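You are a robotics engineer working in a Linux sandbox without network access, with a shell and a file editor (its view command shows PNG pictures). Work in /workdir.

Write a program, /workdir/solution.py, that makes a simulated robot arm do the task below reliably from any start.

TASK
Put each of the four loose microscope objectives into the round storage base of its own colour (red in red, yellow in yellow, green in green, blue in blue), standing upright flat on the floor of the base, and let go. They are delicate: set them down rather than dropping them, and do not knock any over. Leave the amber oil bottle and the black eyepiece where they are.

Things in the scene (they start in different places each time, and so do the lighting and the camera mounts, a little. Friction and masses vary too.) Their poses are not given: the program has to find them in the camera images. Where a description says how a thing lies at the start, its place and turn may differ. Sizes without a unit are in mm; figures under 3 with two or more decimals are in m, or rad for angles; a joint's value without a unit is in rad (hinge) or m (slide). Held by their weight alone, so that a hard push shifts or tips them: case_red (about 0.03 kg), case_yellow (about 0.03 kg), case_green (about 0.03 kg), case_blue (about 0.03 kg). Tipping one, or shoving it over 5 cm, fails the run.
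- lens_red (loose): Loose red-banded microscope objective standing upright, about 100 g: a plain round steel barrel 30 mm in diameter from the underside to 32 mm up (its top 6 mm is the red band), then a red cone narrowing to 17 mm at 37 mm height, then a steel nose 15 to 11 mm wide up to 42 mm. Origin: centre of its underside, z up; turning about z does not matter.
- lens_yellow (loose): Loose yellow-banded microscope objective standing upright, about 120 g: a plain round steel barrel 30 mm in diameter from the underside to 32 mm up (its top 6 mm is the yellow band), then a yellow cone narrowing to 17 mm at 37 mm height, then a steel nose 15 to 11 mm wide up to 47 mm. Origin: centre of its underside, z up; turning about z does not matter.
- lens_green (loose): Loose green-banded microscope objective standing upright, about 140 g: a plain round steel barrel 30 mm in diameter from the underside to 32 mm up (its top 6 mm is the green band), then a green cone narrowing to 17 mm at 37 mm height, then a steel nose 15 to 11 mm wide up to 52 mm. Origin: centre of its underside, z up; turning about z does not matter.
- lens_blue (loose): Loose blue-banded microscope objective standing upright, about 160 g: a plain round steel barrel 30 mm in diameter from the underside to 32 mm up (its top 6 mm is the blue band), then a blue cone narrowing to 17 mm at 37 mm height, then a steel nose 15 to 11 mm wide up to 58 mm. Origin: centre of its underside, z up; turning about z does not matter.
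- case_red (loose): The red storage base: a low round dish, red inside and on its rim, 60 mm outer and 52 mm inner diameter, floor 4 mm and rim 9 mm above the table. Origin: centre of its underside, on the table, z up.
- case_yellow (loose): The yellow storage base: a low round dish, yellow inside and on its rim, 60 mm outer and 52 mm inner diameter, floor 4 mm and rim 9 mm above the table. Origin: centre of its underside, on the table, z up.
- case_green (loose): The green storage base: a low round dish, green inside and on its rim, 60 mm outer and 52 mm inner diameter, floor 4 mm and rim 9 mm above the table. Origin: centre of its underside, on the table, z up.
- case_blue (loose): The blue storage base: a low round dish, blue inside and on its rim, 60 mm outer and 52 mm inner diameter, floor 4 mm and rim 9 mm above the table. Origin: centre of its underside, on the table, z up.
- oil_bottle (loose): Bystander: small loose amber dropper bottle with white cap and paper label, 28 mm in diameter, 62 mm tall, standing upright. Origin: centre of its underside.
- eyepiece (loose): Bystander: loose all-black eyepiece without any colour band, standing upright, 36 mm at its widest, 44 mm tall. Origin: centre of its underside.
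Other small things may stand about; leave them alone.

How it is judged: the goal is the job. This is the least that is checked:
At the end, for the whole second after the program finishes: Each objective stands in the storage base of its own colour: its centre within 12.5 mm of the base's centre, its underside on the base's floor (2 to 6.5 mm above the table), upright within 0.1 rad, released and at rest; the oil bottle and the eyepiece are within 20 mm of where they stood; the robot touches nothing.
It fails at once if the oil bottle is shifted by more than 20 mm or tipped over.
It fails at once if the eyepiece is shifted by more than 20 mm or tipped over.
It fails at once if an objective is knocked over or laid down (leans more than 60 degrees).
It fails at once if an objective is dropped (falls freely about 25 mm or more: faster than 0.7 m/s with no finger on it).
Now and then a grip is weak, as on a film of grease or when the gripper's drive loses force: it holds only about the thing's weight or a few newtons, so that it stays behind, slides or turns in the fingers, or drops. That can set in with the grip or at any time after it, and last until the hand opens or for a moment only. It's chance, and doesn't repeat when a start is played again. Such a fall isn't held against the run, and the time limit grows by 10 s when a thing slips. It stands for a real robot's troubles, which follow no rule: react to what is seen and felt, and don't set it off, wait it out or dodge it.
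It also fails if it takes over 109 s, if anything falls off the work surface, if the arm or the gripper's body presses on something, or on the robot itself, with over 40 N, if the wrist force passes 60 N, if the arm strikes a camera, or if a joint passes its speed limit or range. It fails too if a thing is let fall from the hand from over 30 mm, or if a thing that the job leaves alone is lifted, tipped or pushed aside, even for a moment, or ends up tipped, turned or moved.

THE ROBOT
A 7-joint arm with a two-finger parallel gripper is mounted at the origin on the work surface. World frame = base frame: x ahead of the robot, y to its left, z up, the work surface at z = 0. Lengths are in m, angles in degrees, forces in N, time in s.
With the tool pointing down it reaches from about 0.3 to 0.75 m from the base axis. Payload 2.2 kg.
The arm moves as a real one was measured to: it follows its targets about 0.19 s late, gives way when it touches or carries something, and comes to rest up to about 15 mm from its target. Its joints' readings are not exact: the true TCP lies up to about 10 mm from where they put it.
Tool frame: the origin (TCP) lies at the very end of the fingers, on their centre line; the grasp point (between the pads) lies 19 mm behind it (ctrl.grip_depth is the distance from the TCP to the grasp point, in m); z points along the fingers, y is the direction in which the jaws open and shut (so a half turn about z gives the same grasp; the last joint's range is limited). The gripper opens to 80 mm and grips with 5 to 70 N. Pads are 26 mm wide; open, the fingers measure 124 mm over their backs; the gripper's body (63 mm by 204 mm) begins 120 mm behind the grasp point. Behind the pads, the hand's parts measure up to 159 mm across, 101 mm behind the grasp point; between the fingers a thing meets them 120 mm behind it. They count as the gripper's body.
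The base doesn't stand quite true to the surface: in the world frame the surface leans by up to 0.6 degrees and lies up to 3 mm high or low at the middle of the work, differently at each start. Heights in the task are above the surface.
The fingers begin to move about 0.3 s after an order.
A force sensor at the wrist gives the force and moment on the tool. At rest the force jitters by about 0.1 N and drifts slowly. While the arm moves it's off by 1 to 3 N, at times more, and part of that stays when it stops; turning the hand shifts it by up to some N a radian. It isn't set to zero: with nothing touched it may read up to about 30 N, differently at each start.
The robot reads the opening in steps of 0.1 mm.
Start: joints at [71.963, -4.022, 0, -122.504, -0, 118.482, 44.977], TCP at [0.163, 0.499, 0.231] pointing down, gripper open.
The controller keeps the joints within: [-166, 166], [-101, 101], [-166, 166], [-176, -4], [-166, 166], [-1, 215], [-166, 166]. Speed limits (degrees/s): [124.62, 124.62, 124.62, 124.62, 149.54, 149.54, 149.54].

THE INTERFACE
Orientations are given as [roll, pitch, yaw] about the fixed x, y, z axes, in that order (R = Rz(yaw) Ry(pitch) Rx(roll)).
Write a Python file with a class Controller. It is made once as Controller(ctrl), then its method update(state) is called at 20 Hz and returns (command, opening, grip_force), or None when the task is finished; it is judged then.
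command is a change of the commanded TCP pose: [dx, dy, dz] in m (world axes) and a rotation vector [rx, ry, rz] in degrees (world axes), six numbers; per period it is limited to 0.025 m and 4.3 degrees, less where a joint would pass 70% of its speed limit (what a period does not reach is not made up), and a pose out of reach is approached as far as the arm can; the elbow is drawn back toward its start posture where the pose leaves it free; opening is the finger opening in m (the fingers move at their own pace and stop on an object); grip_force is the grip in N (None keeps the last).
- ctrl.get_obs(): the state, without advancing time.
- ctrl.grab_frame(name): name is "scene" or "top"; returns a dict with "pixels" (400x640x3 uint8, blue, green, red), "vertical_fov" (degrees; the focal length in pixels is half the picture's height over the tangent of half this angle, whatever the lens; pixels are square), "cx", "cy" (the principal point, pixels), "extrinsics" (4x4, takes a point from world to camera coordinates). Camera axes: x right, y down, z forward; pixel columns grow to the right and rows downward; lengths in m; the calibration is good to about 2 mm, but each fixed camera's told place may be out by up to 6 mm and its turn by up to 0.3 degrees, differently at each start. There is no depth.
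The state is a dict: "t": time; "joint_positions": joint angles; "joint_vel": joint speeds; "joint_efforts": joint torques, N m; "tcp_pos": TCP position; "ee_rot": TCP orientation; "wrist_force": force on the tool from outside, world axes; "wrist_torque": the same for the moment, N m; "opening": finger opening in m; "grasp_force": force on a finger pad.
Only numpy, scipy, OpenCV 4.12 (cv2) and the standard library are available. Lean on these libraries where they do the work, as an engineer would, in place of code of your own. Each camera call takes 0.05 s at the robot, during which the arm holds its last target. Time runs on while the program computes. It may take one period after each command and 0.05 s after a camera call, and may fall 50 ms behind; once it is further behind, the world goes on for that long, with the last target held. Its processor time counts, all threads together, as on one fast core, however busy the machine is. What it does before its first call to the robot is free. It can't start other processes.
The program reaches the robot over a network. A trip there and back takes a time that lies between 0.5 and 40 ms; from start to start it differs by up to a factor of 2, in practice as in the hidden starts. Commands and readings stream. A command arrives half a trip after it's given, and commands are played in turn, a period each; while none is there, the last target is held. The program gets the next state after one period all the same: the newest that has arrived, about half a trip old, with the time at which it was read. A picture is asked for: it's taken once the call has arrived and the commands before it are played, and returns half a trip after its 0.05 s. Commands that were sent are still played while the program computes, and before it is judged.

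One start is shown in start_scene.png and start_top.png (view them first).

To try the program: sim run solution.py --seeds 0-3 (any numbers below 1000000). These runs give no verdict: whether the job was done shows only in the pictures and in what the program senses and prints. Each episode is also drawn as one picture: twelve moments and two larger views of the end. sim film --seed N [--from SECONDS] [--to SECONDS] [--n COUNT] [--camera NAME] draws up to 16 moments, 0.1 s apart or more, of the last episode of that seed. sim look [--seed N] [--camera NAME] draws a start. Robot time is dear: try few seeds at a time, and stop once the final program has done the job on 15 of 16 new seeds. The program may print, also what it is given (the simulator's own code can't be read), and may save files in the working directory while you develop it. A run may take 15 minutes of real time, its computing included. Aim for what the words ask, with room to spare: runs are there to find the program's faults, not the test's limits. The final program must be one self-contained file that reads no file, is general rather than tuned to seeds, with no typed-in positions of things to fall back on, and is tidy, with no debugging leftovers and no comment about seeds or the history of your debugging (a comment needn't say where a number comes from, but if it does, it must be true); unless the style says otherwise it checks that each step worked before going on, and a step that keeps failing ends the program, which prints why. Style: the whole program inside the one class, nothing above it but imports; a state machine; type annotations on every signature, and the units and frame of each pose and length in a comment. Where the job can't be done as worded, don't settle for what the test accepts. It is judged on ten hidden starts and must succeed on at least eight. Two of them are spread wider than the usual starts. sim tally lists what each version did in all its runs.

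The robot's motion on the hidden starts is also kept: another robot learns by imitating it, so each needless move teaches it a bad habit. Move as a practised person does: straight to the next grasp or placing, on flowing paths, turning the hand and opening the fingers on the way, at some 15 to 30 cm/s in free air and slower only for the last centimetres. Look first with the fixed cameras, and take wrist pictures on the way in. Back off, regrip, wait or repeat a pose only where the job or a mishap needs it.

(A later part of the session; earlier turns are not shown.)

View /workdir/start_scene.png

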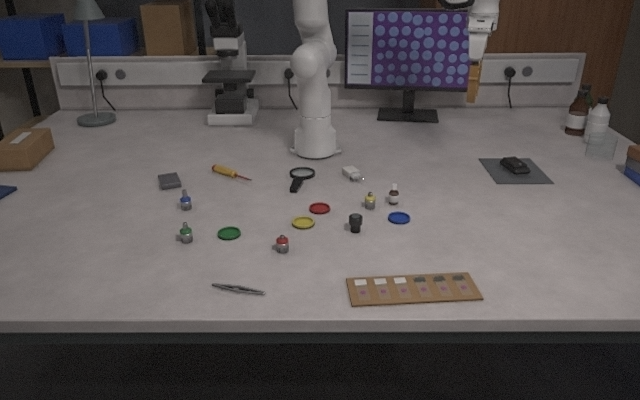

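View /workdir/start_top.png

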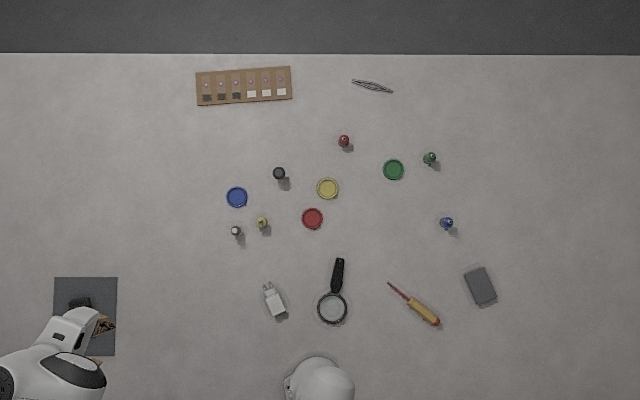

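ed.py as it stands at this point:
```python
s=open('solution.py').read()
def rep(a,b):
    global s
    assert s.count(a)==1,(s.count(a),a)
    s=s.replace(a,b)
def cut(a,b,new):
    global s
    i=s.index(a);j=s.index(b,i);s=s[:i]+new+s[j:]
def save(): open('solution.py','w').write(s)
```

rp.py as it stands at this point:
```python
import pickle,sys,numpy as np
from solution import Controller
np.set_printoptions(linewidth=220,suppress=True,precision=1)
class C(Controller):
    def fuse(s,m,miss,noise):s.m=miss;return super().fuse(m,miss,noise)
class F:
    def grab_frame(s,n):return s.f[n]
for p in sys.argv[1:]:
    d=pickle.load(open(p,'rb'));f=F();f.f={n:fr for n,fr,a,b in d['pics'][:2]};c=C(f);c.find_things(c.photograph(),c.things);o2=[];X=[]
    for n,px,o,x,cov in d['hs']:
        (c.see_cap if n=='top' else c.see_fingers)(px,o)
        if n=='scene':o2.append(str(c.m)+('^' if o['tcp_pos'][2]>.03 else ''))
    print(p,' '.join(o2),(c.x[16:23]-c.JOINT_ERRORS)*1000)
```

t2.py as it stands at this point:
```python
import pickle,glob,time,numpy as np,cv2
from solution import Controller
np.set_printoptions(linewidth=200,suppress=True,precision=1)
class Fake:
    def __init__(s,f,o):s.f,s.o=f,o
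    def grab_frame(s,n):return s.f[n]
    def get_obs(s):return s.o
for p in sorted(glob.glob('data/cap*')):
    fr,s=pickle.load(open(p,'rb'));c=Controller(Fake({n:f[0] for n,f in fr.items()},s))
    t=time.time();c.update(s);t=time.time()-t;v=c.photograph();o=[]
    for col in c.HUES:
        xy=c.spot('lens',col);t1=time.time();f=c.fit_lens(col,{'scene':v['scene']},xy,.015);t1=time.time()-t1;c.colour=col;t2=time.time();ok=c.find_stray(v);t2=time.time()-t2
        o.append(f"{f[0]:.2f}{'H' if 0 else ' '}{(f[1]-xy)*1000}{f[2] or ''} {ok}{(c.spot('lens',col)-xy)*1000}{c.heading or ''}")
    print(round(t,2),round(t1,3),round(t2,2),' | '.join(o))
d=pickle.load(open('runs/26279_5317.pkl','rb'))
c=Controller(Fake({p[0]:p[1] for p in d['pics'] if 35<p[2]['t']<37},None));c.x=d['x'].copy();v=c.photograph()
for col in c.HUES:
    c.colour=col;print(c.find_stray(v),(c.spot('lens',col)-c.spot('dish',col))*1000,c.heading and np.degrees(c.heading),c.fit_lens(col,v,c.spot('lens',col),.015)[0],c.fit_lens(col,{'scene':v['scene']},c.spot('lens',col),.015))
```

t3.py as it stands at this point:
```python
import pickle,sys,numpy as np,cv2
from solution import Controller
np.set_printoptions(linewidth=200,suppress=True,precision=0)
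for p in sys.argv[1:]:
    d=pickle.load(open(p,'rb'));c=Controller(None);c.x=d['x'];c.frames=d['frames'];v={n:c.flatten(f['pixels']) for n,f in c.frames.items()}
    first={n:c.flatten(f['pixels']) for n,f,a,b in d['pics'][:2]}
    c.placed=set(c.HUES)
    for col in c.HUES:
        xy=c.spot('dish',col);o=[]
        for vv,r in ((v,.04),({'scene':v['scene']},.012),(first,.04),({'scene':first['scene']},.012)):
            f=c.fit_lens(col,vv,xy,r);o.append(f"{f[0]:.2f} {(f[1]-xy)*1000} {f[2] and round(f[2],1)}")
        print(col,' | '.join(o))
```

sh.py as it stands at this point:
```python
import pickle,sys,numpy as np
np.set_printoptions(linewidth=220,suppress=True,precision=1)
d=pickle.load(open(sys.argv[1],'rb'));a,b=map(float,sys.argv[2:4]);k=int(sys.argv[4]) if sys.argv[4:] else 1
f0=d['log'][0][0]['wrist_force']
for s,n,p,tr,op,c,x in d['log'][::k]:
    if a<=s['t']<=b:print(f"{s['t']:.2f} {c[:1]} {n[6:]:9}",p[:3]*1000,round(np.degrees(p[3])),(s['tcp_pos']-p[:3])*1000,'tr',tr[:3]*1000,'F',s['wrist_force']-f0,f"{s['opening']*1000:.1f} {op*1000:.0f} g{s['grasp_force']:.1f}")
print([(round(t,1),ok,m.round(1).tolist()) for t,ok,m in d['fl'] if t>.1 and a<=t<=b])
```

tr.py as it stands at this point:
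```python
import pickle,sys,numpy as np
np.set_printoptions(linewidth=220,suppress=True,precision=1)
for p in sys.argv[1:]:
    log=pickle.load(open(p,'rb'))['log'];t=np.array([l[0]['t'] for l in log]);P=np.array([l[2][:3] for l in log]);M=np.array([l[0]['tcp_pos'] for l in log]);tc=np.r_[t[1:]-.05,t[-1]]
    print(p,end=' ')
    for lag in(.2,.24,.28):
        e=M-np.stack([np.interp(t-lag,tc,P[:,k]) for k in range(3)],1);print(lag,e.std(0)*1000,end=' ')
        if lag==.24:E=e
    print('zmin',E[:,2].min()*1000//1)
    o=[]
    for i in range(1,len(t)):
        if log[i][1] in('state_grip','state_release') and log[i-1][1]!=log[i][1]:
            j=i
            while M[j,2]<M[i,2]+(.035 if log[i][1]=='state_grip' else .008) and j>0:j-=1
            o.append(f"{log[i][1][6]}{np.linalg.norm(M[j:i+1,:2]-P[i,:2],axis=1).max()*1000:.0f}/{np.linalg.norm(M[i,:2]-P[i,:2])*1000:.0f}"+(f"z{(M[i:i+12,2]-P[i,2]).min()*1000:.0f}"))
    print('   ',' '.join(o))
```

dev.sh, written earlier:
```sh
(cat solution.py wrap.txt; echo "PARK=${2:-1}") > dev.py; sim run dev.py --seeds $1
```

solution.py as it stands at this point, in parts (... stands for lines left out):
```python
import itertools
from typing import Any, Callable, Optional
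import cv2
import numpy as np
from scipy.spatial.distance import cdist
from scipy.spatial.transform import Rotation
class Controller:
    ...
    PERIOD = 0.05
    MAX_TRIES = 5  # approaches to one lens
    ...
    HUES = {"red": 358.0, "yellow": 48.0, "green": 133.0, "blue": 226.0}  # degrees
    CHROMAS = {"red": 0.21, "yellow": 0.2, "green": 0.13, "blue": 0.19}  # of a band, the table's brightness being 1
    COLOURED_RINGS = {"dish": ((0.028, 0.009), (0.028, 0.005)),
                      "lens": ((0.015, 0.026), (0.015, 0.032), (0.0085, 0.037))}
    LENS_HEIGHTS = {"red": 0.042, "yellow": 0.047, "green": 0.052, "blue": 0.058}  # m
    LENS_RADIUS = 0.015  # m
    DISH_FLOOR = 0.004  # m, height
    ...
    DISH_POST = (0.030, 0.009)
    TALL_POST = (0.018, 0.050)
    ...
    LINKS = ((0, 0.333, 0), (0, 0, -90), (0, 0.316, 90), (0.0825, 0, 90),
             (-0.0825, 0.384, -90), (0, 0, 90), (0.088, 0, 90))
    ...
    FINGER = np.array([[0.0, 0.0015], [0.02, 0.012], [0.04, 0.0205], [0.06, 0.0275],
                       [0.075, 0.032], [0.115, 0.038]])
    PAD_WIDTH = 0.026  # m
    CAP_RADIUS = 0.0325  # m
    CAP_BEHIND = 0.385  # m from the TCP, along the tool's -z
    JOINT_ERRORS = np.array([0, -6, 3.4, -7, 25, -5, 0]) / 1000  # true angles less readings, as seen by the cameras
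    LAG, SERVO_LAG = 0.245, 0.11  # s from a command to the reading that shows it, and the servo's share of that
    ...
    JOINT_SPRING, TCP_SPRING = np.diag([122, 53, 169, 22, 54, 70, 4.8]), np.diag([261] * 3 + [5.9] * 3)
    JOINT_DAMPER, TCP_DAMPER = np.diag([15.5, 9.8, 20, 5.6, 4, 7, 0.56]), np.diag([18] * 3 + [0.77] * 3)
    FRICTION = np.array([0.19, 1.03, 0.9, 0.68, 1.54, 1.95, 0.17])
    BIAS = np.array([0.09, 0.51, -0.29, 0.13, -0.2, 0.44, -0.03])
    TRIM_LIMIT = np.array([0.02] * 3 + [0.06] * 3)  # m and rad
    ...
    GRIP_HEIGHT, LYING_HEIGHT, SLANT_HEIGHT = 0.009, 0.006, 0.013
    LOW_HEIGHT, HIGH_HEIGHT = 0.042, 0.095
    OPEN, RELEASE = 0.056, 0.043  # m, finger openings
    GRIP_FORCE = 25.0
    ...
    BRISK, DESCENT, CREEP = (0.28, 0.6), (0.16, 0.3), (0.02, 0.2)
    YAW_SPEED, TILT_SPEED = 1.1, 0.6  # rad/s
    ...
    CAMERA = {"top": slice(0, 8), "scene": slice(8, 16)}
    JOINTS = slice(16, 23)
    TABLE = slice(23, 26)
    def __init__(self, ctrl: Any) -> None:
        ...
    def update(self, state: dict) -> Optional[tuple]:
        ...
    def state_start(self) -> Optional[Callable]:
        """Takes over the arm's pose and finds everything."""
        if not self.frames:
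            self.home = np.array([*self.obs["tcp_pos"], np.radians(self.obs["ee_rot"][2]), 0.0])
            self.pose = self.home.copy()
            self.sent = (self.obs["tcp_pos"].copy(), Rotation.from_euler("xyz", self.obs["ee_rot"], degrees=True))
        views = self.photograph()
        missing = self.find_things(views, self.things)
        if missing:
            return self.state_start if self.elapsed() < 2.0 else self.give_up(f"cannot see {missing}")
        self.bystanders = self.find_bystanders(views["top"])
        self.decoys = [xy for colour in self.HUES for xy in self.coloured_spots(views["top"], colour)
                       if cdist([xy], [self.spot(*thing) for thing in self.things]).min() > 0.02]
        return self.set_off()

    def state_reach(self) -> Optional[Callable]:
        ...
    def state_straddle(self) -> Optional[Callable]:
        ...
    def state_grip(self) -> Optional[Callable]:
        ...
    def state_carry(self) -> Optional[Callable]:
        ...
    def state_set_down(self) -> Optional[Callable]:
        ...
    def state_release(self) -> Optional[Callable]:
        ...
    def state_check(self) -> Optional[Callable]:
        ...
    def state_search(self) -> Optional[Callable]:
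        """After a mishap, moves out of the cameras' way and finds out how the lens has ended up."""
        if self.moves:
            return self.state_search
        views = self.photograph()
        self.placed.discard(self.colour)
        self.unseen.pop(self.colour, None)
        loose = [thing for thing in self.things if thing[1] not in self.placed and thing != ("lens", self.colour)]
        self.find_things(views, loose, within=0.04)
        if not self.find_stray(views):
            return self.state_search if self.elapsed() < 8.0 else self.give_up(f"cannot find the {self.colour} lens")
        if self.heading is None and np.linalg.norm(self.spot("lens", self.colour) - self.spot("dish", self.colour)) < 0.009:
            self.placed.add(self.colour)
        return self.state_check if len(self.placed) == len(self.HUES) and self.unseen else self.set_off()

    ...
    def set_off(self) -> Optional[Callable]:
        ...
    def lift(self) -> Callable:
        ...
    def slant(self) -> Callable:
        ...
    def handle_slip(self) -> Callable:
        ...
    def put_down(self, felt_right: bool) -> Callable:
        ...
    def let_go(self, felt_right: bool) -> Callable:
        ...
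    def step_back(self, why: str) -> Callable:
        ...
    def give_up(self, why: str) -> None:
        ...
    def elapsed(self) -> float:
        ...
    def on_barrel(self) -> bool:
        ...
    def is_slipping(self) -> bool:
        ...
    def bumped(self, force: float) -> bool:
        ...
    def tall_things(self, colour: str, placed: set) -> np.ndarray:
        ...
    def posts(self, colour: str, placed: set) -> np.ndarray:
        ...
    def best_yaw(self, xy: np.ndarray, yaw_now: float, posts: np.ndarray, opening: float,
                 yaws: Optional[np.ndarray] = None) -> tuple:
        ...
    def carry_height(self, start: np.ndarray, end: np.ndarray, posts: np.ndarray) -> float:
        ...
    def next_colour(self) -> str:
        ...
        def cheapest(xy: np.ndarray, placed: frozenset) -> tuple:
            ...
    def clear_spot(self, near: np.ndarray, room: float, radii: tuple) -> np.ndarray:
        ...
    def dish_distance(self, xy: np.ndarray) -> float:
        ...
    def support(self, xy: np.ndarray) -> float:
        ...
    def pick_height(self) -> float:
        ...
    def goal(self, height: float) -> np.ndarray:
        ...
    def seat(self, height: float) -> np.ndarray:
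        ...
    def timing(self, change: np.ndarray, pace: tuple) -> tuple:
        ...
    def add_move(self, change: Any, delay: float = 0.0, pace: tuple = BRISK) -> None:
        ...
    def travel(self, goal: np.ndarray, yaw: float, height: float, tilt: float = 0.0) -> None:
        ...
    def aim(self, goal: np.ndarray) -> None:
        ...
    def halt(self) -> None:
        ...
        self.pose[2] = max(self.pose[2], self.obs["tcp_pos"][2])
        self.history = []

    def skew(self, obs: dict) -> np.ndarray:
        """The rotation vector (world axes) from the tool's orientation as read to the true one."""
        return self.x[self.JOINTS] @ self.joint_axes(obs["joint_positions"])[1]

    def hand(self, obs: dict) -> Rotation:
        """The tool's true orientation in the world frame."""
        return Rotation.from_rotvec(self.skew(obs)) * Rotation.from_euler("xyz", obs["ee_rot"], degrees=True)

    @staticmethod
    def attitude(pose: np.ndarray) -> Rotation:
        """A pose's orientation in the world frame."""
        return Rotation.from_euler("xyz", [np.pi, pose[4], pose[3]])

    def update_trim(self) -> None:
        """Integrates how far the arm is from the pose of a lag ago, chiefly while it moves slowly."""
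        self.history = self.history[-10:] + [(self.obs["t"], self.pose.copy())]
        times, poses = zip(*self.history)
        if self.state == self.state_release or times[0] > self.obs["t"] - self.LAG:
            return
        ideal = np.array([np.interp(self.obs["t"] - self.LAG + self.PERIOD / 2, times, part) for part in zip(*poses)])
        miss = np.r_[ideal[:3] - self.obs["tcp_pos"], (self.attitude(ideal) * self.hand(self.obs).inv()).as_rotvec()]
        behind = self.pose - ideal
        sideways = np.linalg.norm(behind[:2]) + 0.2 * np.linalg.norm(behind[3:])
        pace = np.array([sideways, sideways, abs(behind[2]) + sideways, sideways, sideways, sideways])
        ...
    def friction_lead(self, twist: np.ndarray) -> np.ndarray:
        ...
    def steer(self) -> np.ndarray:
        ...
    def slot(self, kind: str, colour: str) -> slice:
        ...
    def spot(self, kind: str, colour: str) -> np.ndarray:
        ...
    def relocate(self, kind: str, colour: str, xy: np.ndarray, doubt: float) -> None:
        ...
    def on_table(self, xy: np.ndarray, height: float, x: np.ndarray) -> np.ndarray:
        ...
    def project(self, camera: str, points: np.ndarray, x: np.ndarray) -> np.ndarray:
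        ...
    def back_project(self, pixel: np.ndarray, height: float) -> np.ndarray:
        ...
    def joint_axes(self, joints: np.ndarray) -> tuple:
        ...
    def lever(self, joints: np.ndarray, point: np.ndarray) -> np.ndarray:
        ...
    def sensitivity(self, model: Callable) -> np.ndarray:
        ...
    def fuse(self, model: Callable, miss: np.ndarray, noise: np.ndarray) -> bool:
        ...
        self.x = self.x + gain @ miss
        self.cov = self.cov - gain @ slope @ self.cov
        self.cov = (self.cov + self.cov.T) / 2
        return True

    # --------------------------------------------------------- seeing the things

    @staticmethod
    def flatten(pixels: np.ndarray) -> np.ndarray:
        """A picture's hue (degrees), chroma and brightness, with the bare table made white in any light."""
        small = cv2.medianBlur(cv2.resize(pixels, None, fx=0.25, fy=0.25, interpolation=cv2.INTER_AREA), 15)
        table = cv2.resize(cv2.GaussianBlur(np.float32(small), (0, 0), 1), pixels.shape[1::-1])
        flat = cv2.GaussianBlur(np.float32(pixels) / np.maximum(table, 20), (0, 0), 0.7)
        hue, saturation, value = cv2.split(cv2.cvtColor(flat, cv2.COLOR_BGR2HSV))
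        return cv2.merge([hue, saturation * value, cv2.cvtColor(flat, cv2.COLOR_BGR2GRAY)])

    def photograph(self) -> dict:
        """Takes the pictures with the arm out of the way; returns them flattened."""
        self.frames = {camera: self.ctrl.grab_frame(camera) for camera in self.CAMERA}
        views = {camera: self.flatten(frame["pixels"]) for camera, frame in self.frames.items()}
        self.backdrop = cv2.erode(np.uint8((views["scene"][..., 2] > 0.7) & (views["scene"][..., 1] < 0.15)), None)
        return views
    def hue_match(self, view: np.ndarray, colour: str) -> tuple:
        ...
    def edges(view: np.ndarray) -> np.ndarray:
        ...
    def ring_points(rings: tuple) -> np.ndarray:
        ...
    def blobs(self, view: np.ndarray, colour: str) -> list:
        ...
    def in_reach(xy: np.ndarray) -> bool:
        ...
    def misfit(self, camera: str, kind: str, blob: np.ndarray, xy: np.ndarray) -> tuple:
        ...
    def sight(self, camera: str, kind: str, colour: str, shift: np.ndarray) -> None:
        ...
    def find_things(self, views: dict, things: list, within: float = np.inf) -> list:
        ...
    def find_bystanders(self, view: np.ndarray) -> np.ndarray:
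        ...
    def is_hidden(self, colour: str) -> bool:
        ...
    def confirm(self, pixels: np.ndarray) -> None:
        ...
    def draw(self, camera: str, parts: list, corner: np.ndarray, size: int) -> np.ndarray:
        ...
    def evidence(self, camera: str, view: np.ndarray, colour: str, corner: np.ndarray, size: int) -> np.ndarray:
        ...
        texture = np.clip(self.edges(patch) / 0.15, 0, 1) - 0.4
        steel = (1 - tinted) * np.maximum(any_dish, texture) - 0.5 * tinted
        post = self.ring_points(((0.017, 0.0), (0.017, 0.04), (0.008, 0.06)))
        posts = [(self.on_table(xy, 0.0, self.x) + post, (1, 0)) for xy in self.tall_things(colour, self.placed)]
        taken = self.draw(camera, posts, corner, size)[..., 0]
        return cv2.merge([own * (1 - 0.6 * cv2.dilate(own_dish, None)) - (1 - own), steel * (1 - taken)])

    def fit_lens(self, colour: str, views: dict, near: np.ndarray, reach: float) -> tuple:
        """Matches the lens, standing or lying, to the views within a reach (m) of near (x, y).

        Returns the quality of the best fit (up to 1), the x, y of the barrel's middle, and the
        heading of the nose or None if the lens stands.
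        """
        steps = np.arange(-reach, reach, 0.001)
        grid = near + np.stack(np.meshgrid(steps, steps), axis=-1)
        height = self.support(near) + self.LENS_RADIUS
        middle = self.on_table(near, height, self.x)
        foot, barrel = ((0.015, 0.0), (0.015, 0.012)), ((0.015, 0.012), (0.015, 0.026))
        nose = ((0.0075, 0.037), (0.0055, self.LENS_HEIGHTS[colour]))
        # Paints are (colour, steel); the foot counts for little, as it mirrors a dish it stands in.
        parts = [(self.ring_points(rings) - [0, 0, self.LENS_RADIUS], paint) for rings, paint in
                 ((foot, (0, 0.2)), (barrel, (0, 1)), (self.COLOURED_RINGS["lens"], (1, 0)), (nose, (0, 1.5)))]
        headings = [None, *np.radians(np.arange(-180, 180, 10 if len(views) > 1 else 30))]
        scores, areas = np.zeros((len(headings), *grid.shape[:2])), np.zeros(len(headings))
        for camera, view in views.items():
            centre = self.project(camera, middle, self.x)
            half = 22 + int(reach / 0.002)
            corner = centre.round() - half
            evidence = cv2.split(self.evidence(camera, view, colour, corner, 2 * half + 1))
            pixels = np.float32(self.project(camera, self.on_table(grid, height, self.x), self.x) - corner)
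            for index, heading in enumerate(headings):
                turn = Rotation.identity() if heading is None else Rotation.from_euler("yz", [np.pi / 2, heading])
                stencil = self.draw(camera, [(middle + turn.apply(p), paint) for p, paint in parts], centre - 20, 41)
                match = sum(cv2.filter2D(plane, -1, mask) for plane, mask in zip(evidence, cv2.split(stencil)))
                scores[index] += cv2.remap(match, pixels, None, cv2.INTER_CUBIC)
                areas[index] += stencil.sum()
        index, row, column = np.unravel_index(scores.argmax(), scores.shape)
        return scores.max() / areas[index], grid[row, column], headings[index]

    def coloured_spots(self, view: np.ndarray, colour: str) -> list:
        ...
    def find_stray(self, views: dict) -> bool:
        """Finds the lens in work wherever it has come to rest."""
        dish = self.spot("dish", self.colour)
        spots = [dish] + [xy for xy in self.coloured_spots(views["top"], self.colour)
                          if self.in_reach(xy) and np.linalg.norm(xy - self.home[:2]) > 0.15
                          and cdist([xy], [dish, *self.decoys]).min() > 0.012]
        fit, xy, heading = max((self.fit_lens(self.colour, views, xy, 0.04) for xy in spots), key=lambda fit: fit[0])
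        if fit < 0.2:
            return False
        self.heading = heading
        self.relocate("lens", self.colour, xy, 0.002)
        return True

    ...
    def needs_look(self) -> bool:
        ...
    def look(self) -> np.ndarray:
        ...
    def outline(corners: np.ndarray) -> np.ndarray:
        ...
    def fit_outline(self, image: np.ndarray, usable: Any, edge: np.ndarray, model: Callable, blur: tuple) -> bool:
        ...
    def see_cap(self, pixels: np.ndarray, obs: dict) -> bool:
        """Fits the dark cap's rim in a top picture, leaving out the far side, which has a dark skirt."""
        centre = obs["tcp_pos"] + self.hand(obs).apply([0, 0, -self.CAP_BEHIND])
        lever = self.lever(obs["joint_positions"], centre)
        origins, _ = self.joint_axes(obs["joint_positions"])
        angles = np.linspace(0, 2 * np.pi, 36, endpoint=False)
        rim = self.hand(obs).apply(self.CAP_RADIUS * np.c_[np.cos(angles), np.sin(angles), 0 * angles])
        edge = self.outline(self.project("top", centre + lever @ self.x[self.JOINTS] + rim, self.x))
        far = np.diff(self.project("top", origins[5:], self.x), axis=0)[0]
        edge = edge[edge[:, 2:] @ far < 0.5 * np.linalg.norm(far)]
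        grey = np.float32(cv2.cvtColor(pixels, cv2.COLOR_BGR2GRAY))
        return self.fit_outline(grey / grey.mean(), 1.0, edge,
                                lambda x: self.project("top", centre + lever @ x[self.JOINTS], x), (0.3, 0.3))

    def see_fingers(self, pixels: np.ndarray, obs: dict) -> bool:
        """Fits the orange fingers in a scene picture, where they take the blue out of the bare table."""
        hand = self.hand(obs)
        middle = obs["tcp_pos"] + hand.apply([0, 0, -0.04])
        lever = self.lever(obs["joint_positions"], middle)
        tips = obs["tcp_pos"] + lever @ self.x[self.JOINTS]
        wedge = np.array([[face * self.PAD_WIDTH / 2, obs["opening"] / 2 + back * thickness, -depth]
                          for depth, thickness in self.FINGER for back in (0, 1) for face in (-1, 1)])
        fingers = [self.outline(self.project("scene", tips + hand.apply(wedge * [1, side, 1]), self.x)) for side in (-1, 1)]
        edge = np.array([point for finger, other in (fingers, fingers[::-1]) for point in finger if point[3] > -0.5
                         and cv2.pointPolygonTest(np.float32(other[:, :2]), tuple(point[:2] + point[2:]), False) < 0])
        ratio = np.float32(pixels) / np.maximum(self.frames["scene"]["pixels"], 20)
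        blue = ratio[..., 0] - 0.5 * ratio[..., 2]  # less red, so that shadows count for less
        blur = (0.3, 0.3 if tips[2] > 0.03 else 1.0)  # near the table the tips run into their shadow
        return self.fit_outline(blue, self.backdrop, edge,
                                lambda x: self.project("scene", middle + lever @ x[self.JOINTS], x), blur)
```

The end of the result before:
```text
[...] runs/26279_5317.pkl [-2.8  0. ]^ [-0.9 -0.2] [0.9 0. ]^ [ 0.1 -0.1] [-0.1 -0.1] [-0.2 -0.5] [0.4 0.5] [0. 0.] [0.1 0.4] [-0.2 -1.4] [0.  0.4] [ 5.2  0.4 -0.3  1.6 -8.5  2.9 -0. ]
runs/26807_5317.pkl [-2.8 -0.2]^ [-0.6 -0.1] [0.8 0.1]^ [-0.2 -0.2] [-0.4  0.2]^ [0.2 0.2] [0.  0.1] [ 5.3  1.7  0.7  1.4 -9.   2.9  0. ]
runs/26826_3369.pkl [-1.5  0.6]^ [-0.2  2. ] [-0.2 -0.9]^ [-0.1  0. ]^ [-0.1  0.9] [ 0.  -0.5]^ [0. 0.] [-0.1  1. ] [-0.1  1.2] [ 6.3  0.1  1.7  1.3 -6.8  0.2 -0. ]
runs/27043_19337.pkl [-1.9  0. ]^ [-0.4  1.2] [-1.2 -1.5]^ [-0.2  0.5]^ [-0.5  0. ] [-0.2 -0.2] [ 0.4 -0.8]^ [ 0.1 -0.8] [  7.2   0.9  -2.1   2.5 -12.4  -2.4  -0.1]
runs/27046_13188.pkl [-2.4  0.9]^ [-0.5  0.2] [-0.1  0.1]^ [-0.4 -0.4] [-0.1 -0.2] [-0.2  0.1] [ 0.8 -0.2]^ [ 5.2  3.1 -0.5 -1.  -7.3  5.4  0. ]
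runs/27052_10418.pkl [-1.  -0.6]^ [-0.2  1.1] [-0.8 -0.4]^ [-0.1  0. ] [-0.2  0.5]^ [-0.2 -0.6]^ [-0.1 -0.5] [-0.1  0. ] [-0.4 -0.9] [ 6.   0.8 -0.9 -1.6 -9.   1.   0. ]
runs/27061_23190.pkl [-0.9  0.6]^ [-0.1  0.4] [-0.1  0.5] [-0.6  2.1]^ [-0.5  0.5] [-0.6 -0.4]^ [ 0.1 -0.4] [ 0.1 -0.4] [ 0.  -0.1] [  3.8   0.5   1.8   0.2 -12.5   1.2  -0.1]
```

```bash
cd /workdir; python3 - <<'E'
from ed import *
cut("    def hand(self","    @staticmethod\n    def attitude",'''    @staticmethod
    def read_hand(obs: dict) -> Rotation:
        """The tool's orientation in the world frame, as the joints read it."""
        return Rotation.from_euler("xyz", obs["ee_rot"], degrees=True)

    def hand(self, obs: dict) -> Rotation:
        """The tool's true orientation in the world frame."""
        return Rotation.from_rotvec(self.skew(obs)) * self.read_hand(obs)

''')
rep('Rotation.from_euler("xyz", self.obs["ee_rot"], degrees=True))','self.read_hand(self.obs))')
rep('centre = obs["tcp_pos"] + self.hand(obs).apply','centre = obs["tcp_pos"] + self.read_hand(obs).apply')
rep('middle = obs["tcp_pos"] + hand.apply','middle = obs["tcp_pos"] + self.read_hand(obs).apply')
rep('tips = obs["tcp_pos"] + lever @ self.x[self.JOINTS]','tips = middle + lever @ self.x[self.JOINTS] + hand.apply([0, 0, 0.04])')
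cut("        foot, barrel = (","        headings = [None",'')
rep('''                turn = Rotation.identity() if heading is None else Rotation.from_euler("yz", [np.pi / 2, heading])
                stencil = self.draw(camera, [(middle + turn.apply(p), paint) for p, paint in parts], centre - 20, 41)
''','''                stencil = self.draw(camera, self.lens_parts(colour, middle, heading), centre - 20, 41)
''')
rep("    def fit_lens(",'''    def lens_parts(self, colour: str, middle: np.ndarray, heading: Optional[float]) -> list:
        """A lens's parts (points, paint) about its barrel's middle; a paint weighs (colour, steel)."""
        foot, barrel = ((0.015, 0.0), (0.015, 0.012)), ((0.015, 0.012), (0.015, 0.026))
        nose = ((0.0075, 0.037), (0.0055, self.LENS_HEIGHTS[colour]))
        if heading is None:
            turn, foot_weight = Rotation.identity(), 0.2  # the foot mirrors a dish that it stands in
        else:
            turn, foot_weight = Rotation.from_euler("yz", [np.pi / 2, heading]), 1.0
        parts = ((foot, (0, foot_weight)), (barrel, (0, 1)), (self.COLOURED_RINGS["lens"], (1, 0)), (nose, (0, 1.5)))
        return [(middle + turn.apply(self.ring_points(rings) - [0, 0, self.LENS_RADIUS]), paint) for rings, paint in parts]

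    def fit_lens(''')
rep('self.spot("dish", self.colour)) < 0.009','self.spot("dish", self.colour)) < 0.011')
rep("if fit < 0.2:","if fit < 0.18:")
save()
w=open('wrap.txt').read()
w=w.replace("            if out is not None: return out\n",'''            if DROP and name == 'state_carry' and s.dropped < DROP and len(s.placed) == 2 * s.dropped and s.heading is None and s.site == 'dish' and s.elapsed() > .6:
                s.dropped += 1; s.cnt = 5
            if s.cnt and out is not None:
                s.cnt -= 1; out = (out[0], .045, out[2])
            if out is not None: return out
''').replace("s.notes=[]","s.notes=[]; s.dropped=0; s.cnt=0")
open('wrap.txt','w').write(w)
E
echo '(cat solution.py wrap.txt; echo "PARK=${2:-1}; DROP=${3:-0}") > dev.py; sim run dev.py --seeds $1' > dev.sh
python3 rp.py runs/*; python3 t2.py | tail -4; python3 t3.py runs/268* runs/270* | cut -c1-60 | grep -v "None | .* None |"; bash dev.sh 1,3 1 2
```

```text
runs/26262_9868.pkl [ 0.4 -0.1]^ [ 0.  -0.2] [0.  1.2]^ [ 0.1 -2. ] [-0.2  0. ]^ [-0.1  1. ] [-0.1 -0.9]^ [ 0.1 -0.8] [ 0.2 -0.9] [ 0.  -0.2] [ 0.2 -1.9] [-0.1 -0.2] [ 1.3 -1.2  1.2 -1.1 -0.1  0.1  0. ]
runs/26279_5317.pkl [0.4 0. ]^ [ 0.  -0.4] [0.2 0. ]^ [ 0.  -0.8] [ 0.  -0.6] [ 0.1 -0.4] [0.4 0.9] [0.  0.2] [0.1 0.4] [-0.2 -1.1] [-0.1  0.2] [-0.4 -0.2 -0.3  0.7  1.4 -0.1 -0. ]
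runs/26807_5317.pkl [ 0.2 -0.2]^ [0.2 0. ] [0.2 0.1]^ [ 0.  -0.4] [0.  0.8]^ [0.5 0.4] [0.1 0.1] [-0.4  0.8  0.9  1.   0.7  0.   0. ]
runs/26826_3369.pkl [0.8 0.4]^ [0.2 0.6] [ 0.1 -0.8]^ [0.1 0. ]^ [0.2 0.6] [ 0.1 -0.2]^ [0.2 0.2] [0.  0.9] [0.  0.9] [ 0.2 -1.1  0.6  0.7  6.1 -0.6  0. ]
runs/27043_19337.pkl [-0.4 -1. ]^ [-0.4  1.1] [ 0.2 -1. ]^ [0.2 0.1]^ [ 0.1 -0.2] [ 0.1 -0.4] [ 0.1 -0.5]^ [ 0.2 -0.6] [ 0.8 -1.8 -0.3 -0.5 -1.6 -1.4  0. ]
runs/27046_13188.pkl [0.2 0.8]^ [0.1 0.1] [0.4 0.1]^ [ 0.  -0.1] [ 0.2 -0.1] [0.  0.1] [ 0.5 -0.1]^ [ 0.7  2.9  0.5 -0.1  2.8  1.   0. ]
runs/27052_10418.pkl [ 0.1 -1.4]^ [0.1 0.4] [0.8 0.4]^ [0.2 0. ] [0.1 0.6]^ [-0.1 -0.6]^ [ 0.1 -0.5] [0.1 0. ] [-0.1 -0.8] [ 0.2 -0.2  1.7 -1.2  3.4 -0.6 -0. ]
runs/27061_23190.pkl [-0.1 -0.1]^ [ 0.1 -0.2] [-0.1  0.5] [-0.1  2. ]^ [0.2 0. ] [-0.1 -1. ]^ [0.4 0. ] [0.2 0. ] [0.1 0.4] [-0.3 -0.7  0.2  0.1  0.9 -1.5 -0. ]
True [-3.  1.] None 0.35975090409655375 (np.float64(0.5313009587428215), array([ 0.6, -0.1]), None)
True [-2. -2.] None 0.37292036524269456 (np.float64(0.5087319528449497), array([0.5, 0. ]), None)
True [-5. -3.] None 0.3683252652441937 (np.float64(0.6096338178047823), array([0.4, 0.2]), None)
True [ 151. -464.] 100.0 0.3272558834356714 (np.float64(0.30276629086349155), array([ 0.5, -0.2]), np.float64(1.5707963267948966))
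green 0.31 [ 2. 36.] -1.2 | 0.57 [-1.  4.] None | 0.09 [10. 
green 0.33 [-6. 27.] -0.9 | 0.61 [-2.  5.] None | 0.11 [-11.
green 0.37 [39. -2.] 3.0 | 0.69 [1. 0.] None | 0.05 [ 36. -3
green 0.39 [29.  5.] -1.9 | 0.67 [1. 6.] None | 0.12 [-6. 39
seed 1: ran (76.56 s, 1.95 s of it while the program computed)
  peaks (forces smoothed over 0.04 s; joint_speed as a share of its limit): {'wrist_N': 9.75, 'joint_speed': 0.6}
  printed:
    blue: the lens is slipping; putting it down
    blue: the lens is not seen standing where it should; looking again
    red: the lens is slipping; putting it down
    red: the lens has slipped out of the fingers; looking again
    yellow: the lens is slipping; putting it down
    All four objectives stand in their bases.
    
     6.5 put b [ 0.   0.  32.4] hold [-1.2  0.   7.1] False fit b1 0.44 [7. 9.] fit b2 0.01 [21.  3.] fit b2 0.45 [-1.  1.] 
     21.6 put g [ 1.5 -0.3 -0.1] hold [-0.5  0.   8.3] True fit g1 0.58 [-1. -1.] 
     27.4 put b [ 1.2  1.4 -0.3] hold [-2.2 -0.   8.5] True fit b1 0.08 [ 11. -12.]-60 fit r2 0.02 [21. 33.]-120 fit r2 0.43 [ -9. -17.]70 fit b1 0.41 [-3.  1.] 
     42.8 put r [ 0.   0.  -0.2] hold [-0.2  0.   3.9] True 
     49.9 put r [ 0.  0. -4.] hold [ 0.  0. 15.] True fit r1 0.44 [-4. -7.] 
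     58.0 put r [ 2.1 -1.9  0.3] hold [-1.5 -0.   8.1] True fit r1 0.59 [-4. -5.] 
     63.0 put y [ 0.   0.  -1.2] hold [-1.2  0.   7.6] False fit y1 0.43 [1. 3.] 
     69.4 put y [2.2 1.7 0.4] hold [-2.3 -0.   6.1] True fit y1 0.46 [3. 1.]
    end 70.7 tries [3, 2, 1, 2] rejected 0 {'r': '0.36 [-4. -6.]  dish 1', 'y': '0.33 [4. 2.]  dish 0', 'g': '0.34 [ 0. -2.]  dish 1', 'b': '0.30 [2. 1.]  dish 1'}
    /workdir/runs/27460_27187.pkl
seed 3: ran (49.83 s, 3.9 s of it while the program computed)
  peaks (forces smoothed over 0.04 s; joint_speed as a share of its limit): {'wrist_N': 2.07, 'joint_speed': 0.36}
  printed:
    yellow: the lens is slipping; putting it down
    yellow: the lens has slipped out of the fingers; looking again
    yellow: the fingers have no firm grip on the barrel
    yellow: the lying lens is not under control; looking again
    yellow: the fingers have no firm grip on the barrel
    yellow: the lying lens is not under control; looking again
    yellow: the fingers have no firm grip on the barrel
    yellow: the lying lens is not under control; looking again
    yellow: the fingers have no firm grip on the barrel
    yellow: the lying lens is not under control; looking again
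    Stopping: the yellow lens is not placed after 5 tries.
    fit y2 0.59 [12. -1.]110 fit y2 0.63 [ 13. -40.]110 fit y2 0.48 [-5. 17.]-70 
     14.8 put y [0.5 1.3 0.5] hold [-1.3  0.   6.1] False fit y2 0.59 [12. -1.]110 fit y2 0.63 [ 13. -40.]110 fit y2 0.49 [-5. 17.]-70 
     23.8 put y [0.5 0.9 0.3] hold [-1.3  0.   6.1] False fit y2 0.59 [12. -1.]110 fit y2 0.63 [ 13. -40.]100 fit y2 0.49 [-5. 17.]-70 
     32.8 put y [0.9 1.  0.4] hold [-1.3  0.   6.1] False fit y2 0.59 [12. -1.]110 fit y2 0.63 [ 12. -40.]100 fit y2 0.49 [-5. 17.]-70 
     41.9 put y [0.9 1.  0.5] hold [-1.3  0.   6.1] False fit y2 0.59 [12. -1.]110 fit y2 0.63 [ 12. -40.]100 fit y2 0.49 [-5. 17.]-70
    end 45.6 tries [0, 6, 0, 0] rejected 0 {'r': '0.01 [17. -4.]  dish 0', 'y': '0.59 [12. -1.] 1.9198621771937625 dish 0', 'g': '0.04 [21. 12.]  dish 0', 'b': '0.02 [ 20. -15.]  dish 0'}
    /workdir/runs/27427_14968.pkl
seed 1 drawn, picture: /workdir/pics/film_31_1.png
seed 3 drawn, picture: /workdir/pics/film_31_3.png
2 run
```

View /workdir/pics/film_31_3.png

```bash
cd /workdir; sim film --seed 1 --from 38 --to 53 --n 16; python3 sh.py runs/27460* 4.5 7.5 2 | cut -c1-140; python3 tr.py runs/274*
```

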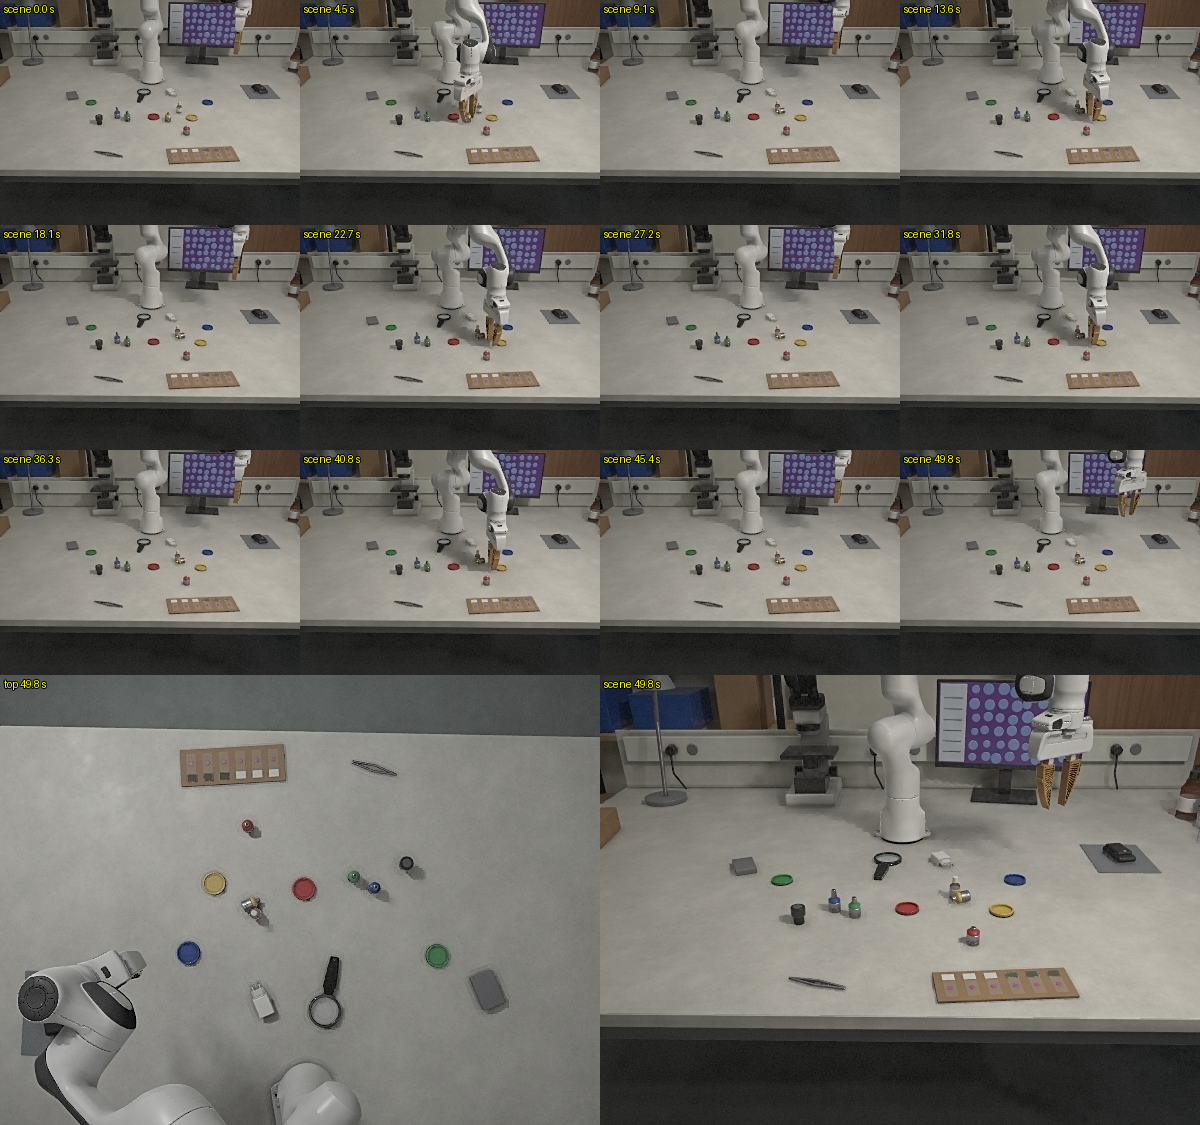

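```text
picture: /workdir/pics/part_1_1.png
4.50 b grip      [505.3  44.4   7.6] 57 [-2.1 -0.1 -2.2] tr [0.9 0.4 1.5] F [-0.1  0.2  0.2] 56.1 0 g0.0
4.60 b grip      [505.3  44.4   7.6] 57 [-2.   0.2 -2.2] tr [1.2 0.4 1.8] F [ 0.1 -0.   0.1] 51.2 0 g0.0
4.70 b grip      [505.3  44.4   7.6] 57 [-1.9  0.8 -2.4] tr [1.5 0.3 2.1] F [-0.1 -0.2 -0.2] 42.0 0 g0.0
4.80 b grip      [505.3  44.4   7.6] 57 [-1.7  0.8 -2.6] tr [1.7 0.2 2.4] F [ 0.3 -0.3 -0.2] 32.0 0 g0.8
4.90 b carry     [505.3  44.4  10.6] 57 [-1.5  0.6 -5.5] tr [1.9 0.1 2.7] F [-0.1  0.3 -0.4] 27.4 0 g25.0
5.00 b carry     [505.3  44.4  19.6] 57 [ -1.4   0.6 -14.5] tr [2.1 0.  3.1] F [-0.4 -0.2 -1.8] 27.4 0 g25.0
5.10 b carry     [505.1  44.   32.2] 57 [ -0.7   1.  -25.9] tr [ 2.2 -0.   3.2] F [ 0.1  0.4 -2.4] 27.4 0 g25.0
5.20 b carry     [502.7  39.2  39.6] 56 [  1.1   5.7 -28.5] tr [ 2.4 -0.1  3.3] F [-0.5  0.4 -2.5] 27.4 0 g25.0
5.30 b carry     [497.6  29.   41.2] 55 [  5.5  15.3 -20.4] tr [ 2.6 -0.1  3.4] F [-0.6 -0.4 -1.9] 27.4 0 g25.0
5.40 b carry     [489.9  13.4  41.2] 52 [13.9 28.5 -8.3] tr [ 2.6 -0.1  3.5] F [-0.6 -0.1 -2.5] 27.4 0 g25.0
5.50 b carry     [479.5  -7.6  41.2] 49 [25.7 43.5  1.1] tr [ 2.6 -0.1  3.5] F [ 0.9  0.3 -0.4] 27.4 0 g25.0
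5.60 b carry     [467.2 -32.5  41.2] 46 [32.3 56.8  4.2] tr [ 2.5 -0.   3.4] F [ 0.7  2.5 -2.2] 27.4 0 g25.0
5.70 b carry     [454.8 -57.6  41.2] 42 [34.5 63.9  3.7] tr [ 2.5 -0.   3.4] F [-0.7  0.6 -3.1] 27.4 0 g25.0
5.80 b carry     [448.8 -70.8  41.1] 40 [28.3 53.3  2.3] tr [ 2.5 -0.   3.4] F [ 0.7  0.9 -2.7] 28.2 0 g6.8
5.90 b carry     [450.4 -76.1  40.5] 40 [14.  31.7  2.6] tr [2.5 0.  3.3] F [-1.7  0.9 -0.8] 35.8 0 g0.0
6.00 b carry     [451.5 -79.5  39.7] 40 [ 3.7 12.4  4. ] tr [2.3 0.2 3.2] F [-2.9 -3.8  1.2] 43.5 0 g0.0
6.10 b carry     [451.5 -79.6  36.8] 40 [1.7 1.5 6.8] tr [1.8 0.7 2.9] F [-0.4 -0.5  0.3] 40.7 0 g0.0
6.20 b set_down  [451.  -79.6  32.4] 40 [ 1.7 -2.  10.7] tr [1.5 1.3 2.6] F [-0.5 -0.1  0.3] 31.7 0 g0.0
6.30 b set_down  [450.8 -79.7  29.8] 40 [ 1.3 -0.9 11.6] tr [1.4 1.5 2.4] F [-0.4  0.1 -0. ] 21.9 0 g0.1
6.40 b set_down  [450.8 -79.7  27.8] 40 [ 1.4  1.4 10.5] tr [1.3 1.4 2.1] F [-0.5  0.2  2.6] 11.9 0 g2.1
6.50 b set_down  [450.8 -79.7  37.9] 40 [3.4 2.1 0. ] tr [1.2 1.3 1.8] F [-1.3 -0.5  7.2] 9.3 43 g25.3
6.60 b release   [450.8 -79.7  37.9] 40 [ 3.9  2.1 -0. ] tr [1.2 1.3 1.8] F [-1.5  0.3  7.4] 9.3 43 g25.3
6.70 b release   [450.8 -79.7  37.9] 40 [4.  2.2 0.1] tr [1.2 1.3 1.8] F [-0.7 -0.6  3.7] 9.2 43 g25.1
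6.80 b release   [450.8 -79.7  37.9] 40 [4.  2.1 0.1] tr [1.2 1.3 1.8] F [-0.3 -0.   3.3] 9.2 43 g25.1
6.90 b release   [450.8 -79.7  37.9] 40 [4.  2.1 0.1] tr [1.2 1.3 1.8] F [ 0.3 -0.   0.6] 13.4 43 g0.2
7.00 b release   [450.8 -79.7  37.9] 40 [ 3.6  2.5 -0.2] tr [1.2 1.3 1.8] F [0.1 0.2 0.1] 22.5 43 g0.0
7.10 b release   [450.8 -79.7  37.9] 40 [ 3.2  2.9 -0.4] tr [1.2 1.3 1.8] F [0.  0.2 0.1] 32.4 43 g0.0
7.20 b check     [450.8 -79.7  40.9] 40 [ 3.   2.9 -3.6] tr [0.8 0.9 1.9] F [-0.1  0.  -0. ] 41.1 43 g0.0
7.30 b check     [450.8 -79.7  49.9] 40 [  3.    2.9 -12.6] tr [0.4 0.6 1.9] F [-0.  -0.2 -0.1] 42.8 43 g0.0
7.40 b check     [450.8 -79.7  64.9] 40 [  3.    2.9 -26.7] tr [-0.   0.2  2. ] F [-0.  -0.6 -0.4] 43.0 43 g0.0
7.50 b check     [450.8 -79.7  80.4] 40 [  1.6   3.1 -37.5] tr [-0.3 -0.2  2. ] F [-0.4 -0.4  0.1] 43.0 43 g0.0
[]
runs/27427_14968.pkl 0.2 [10.8  6.8  4.4] 0.24 [5.5 2.8 3.1] 0.28 [1.6 2.5 4. ] zmin -7.0
    g3/3z-3 g2/2z-3 r2/1z-0 g2/2z-2 r2/1z-0 g2/2z-2 r2/1z-0 g2/2z-3 r2/1z-0
runs/27460_27187.pkl 0.2 [5.8 7.2 4.8] 0.24 [3.2 3.1 3.1] 0.28 [2.3 3.  3. ] zmin -8.0
    g3/3z-3 r137/4z-0 g4/3z-2 r3/3z-0 g3/3z-1 r3/2z-0 g3/3z-1 g3/3z-3 r2/2z-0 g17/3z-3 r5/3z-0 g5/3z-2 r3/2z-0 g2/2z-2 r3/2z-3 g3/3z-4 r4/3z-0
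```

View /workdir/pics/part_1_1.png

```bash
cd /workdir; python3 - <<'E'
import pickle,glob,cv2,numpy as np
d=pickle.load(open(glob.glob('runs/27427*')[0],'rb'));f=d['frames'];f0=d['pics']
cv2.imwrite('pics/z.png',np.vstack([np.hstack([cv2.resize(a[160:230,230:320],None,fx=9,fy=9,interpolation=2),cv2.resize(b[180:250,320:410],None,fx=9,fy=9,interpolation=2)]) for a,b in((f['top']['pixels'],f['scene']['pixels']),(f0[0][1]['pixels'],f0[1][1]['pixels']))]))
E
```

View /workdir/pics/z.png

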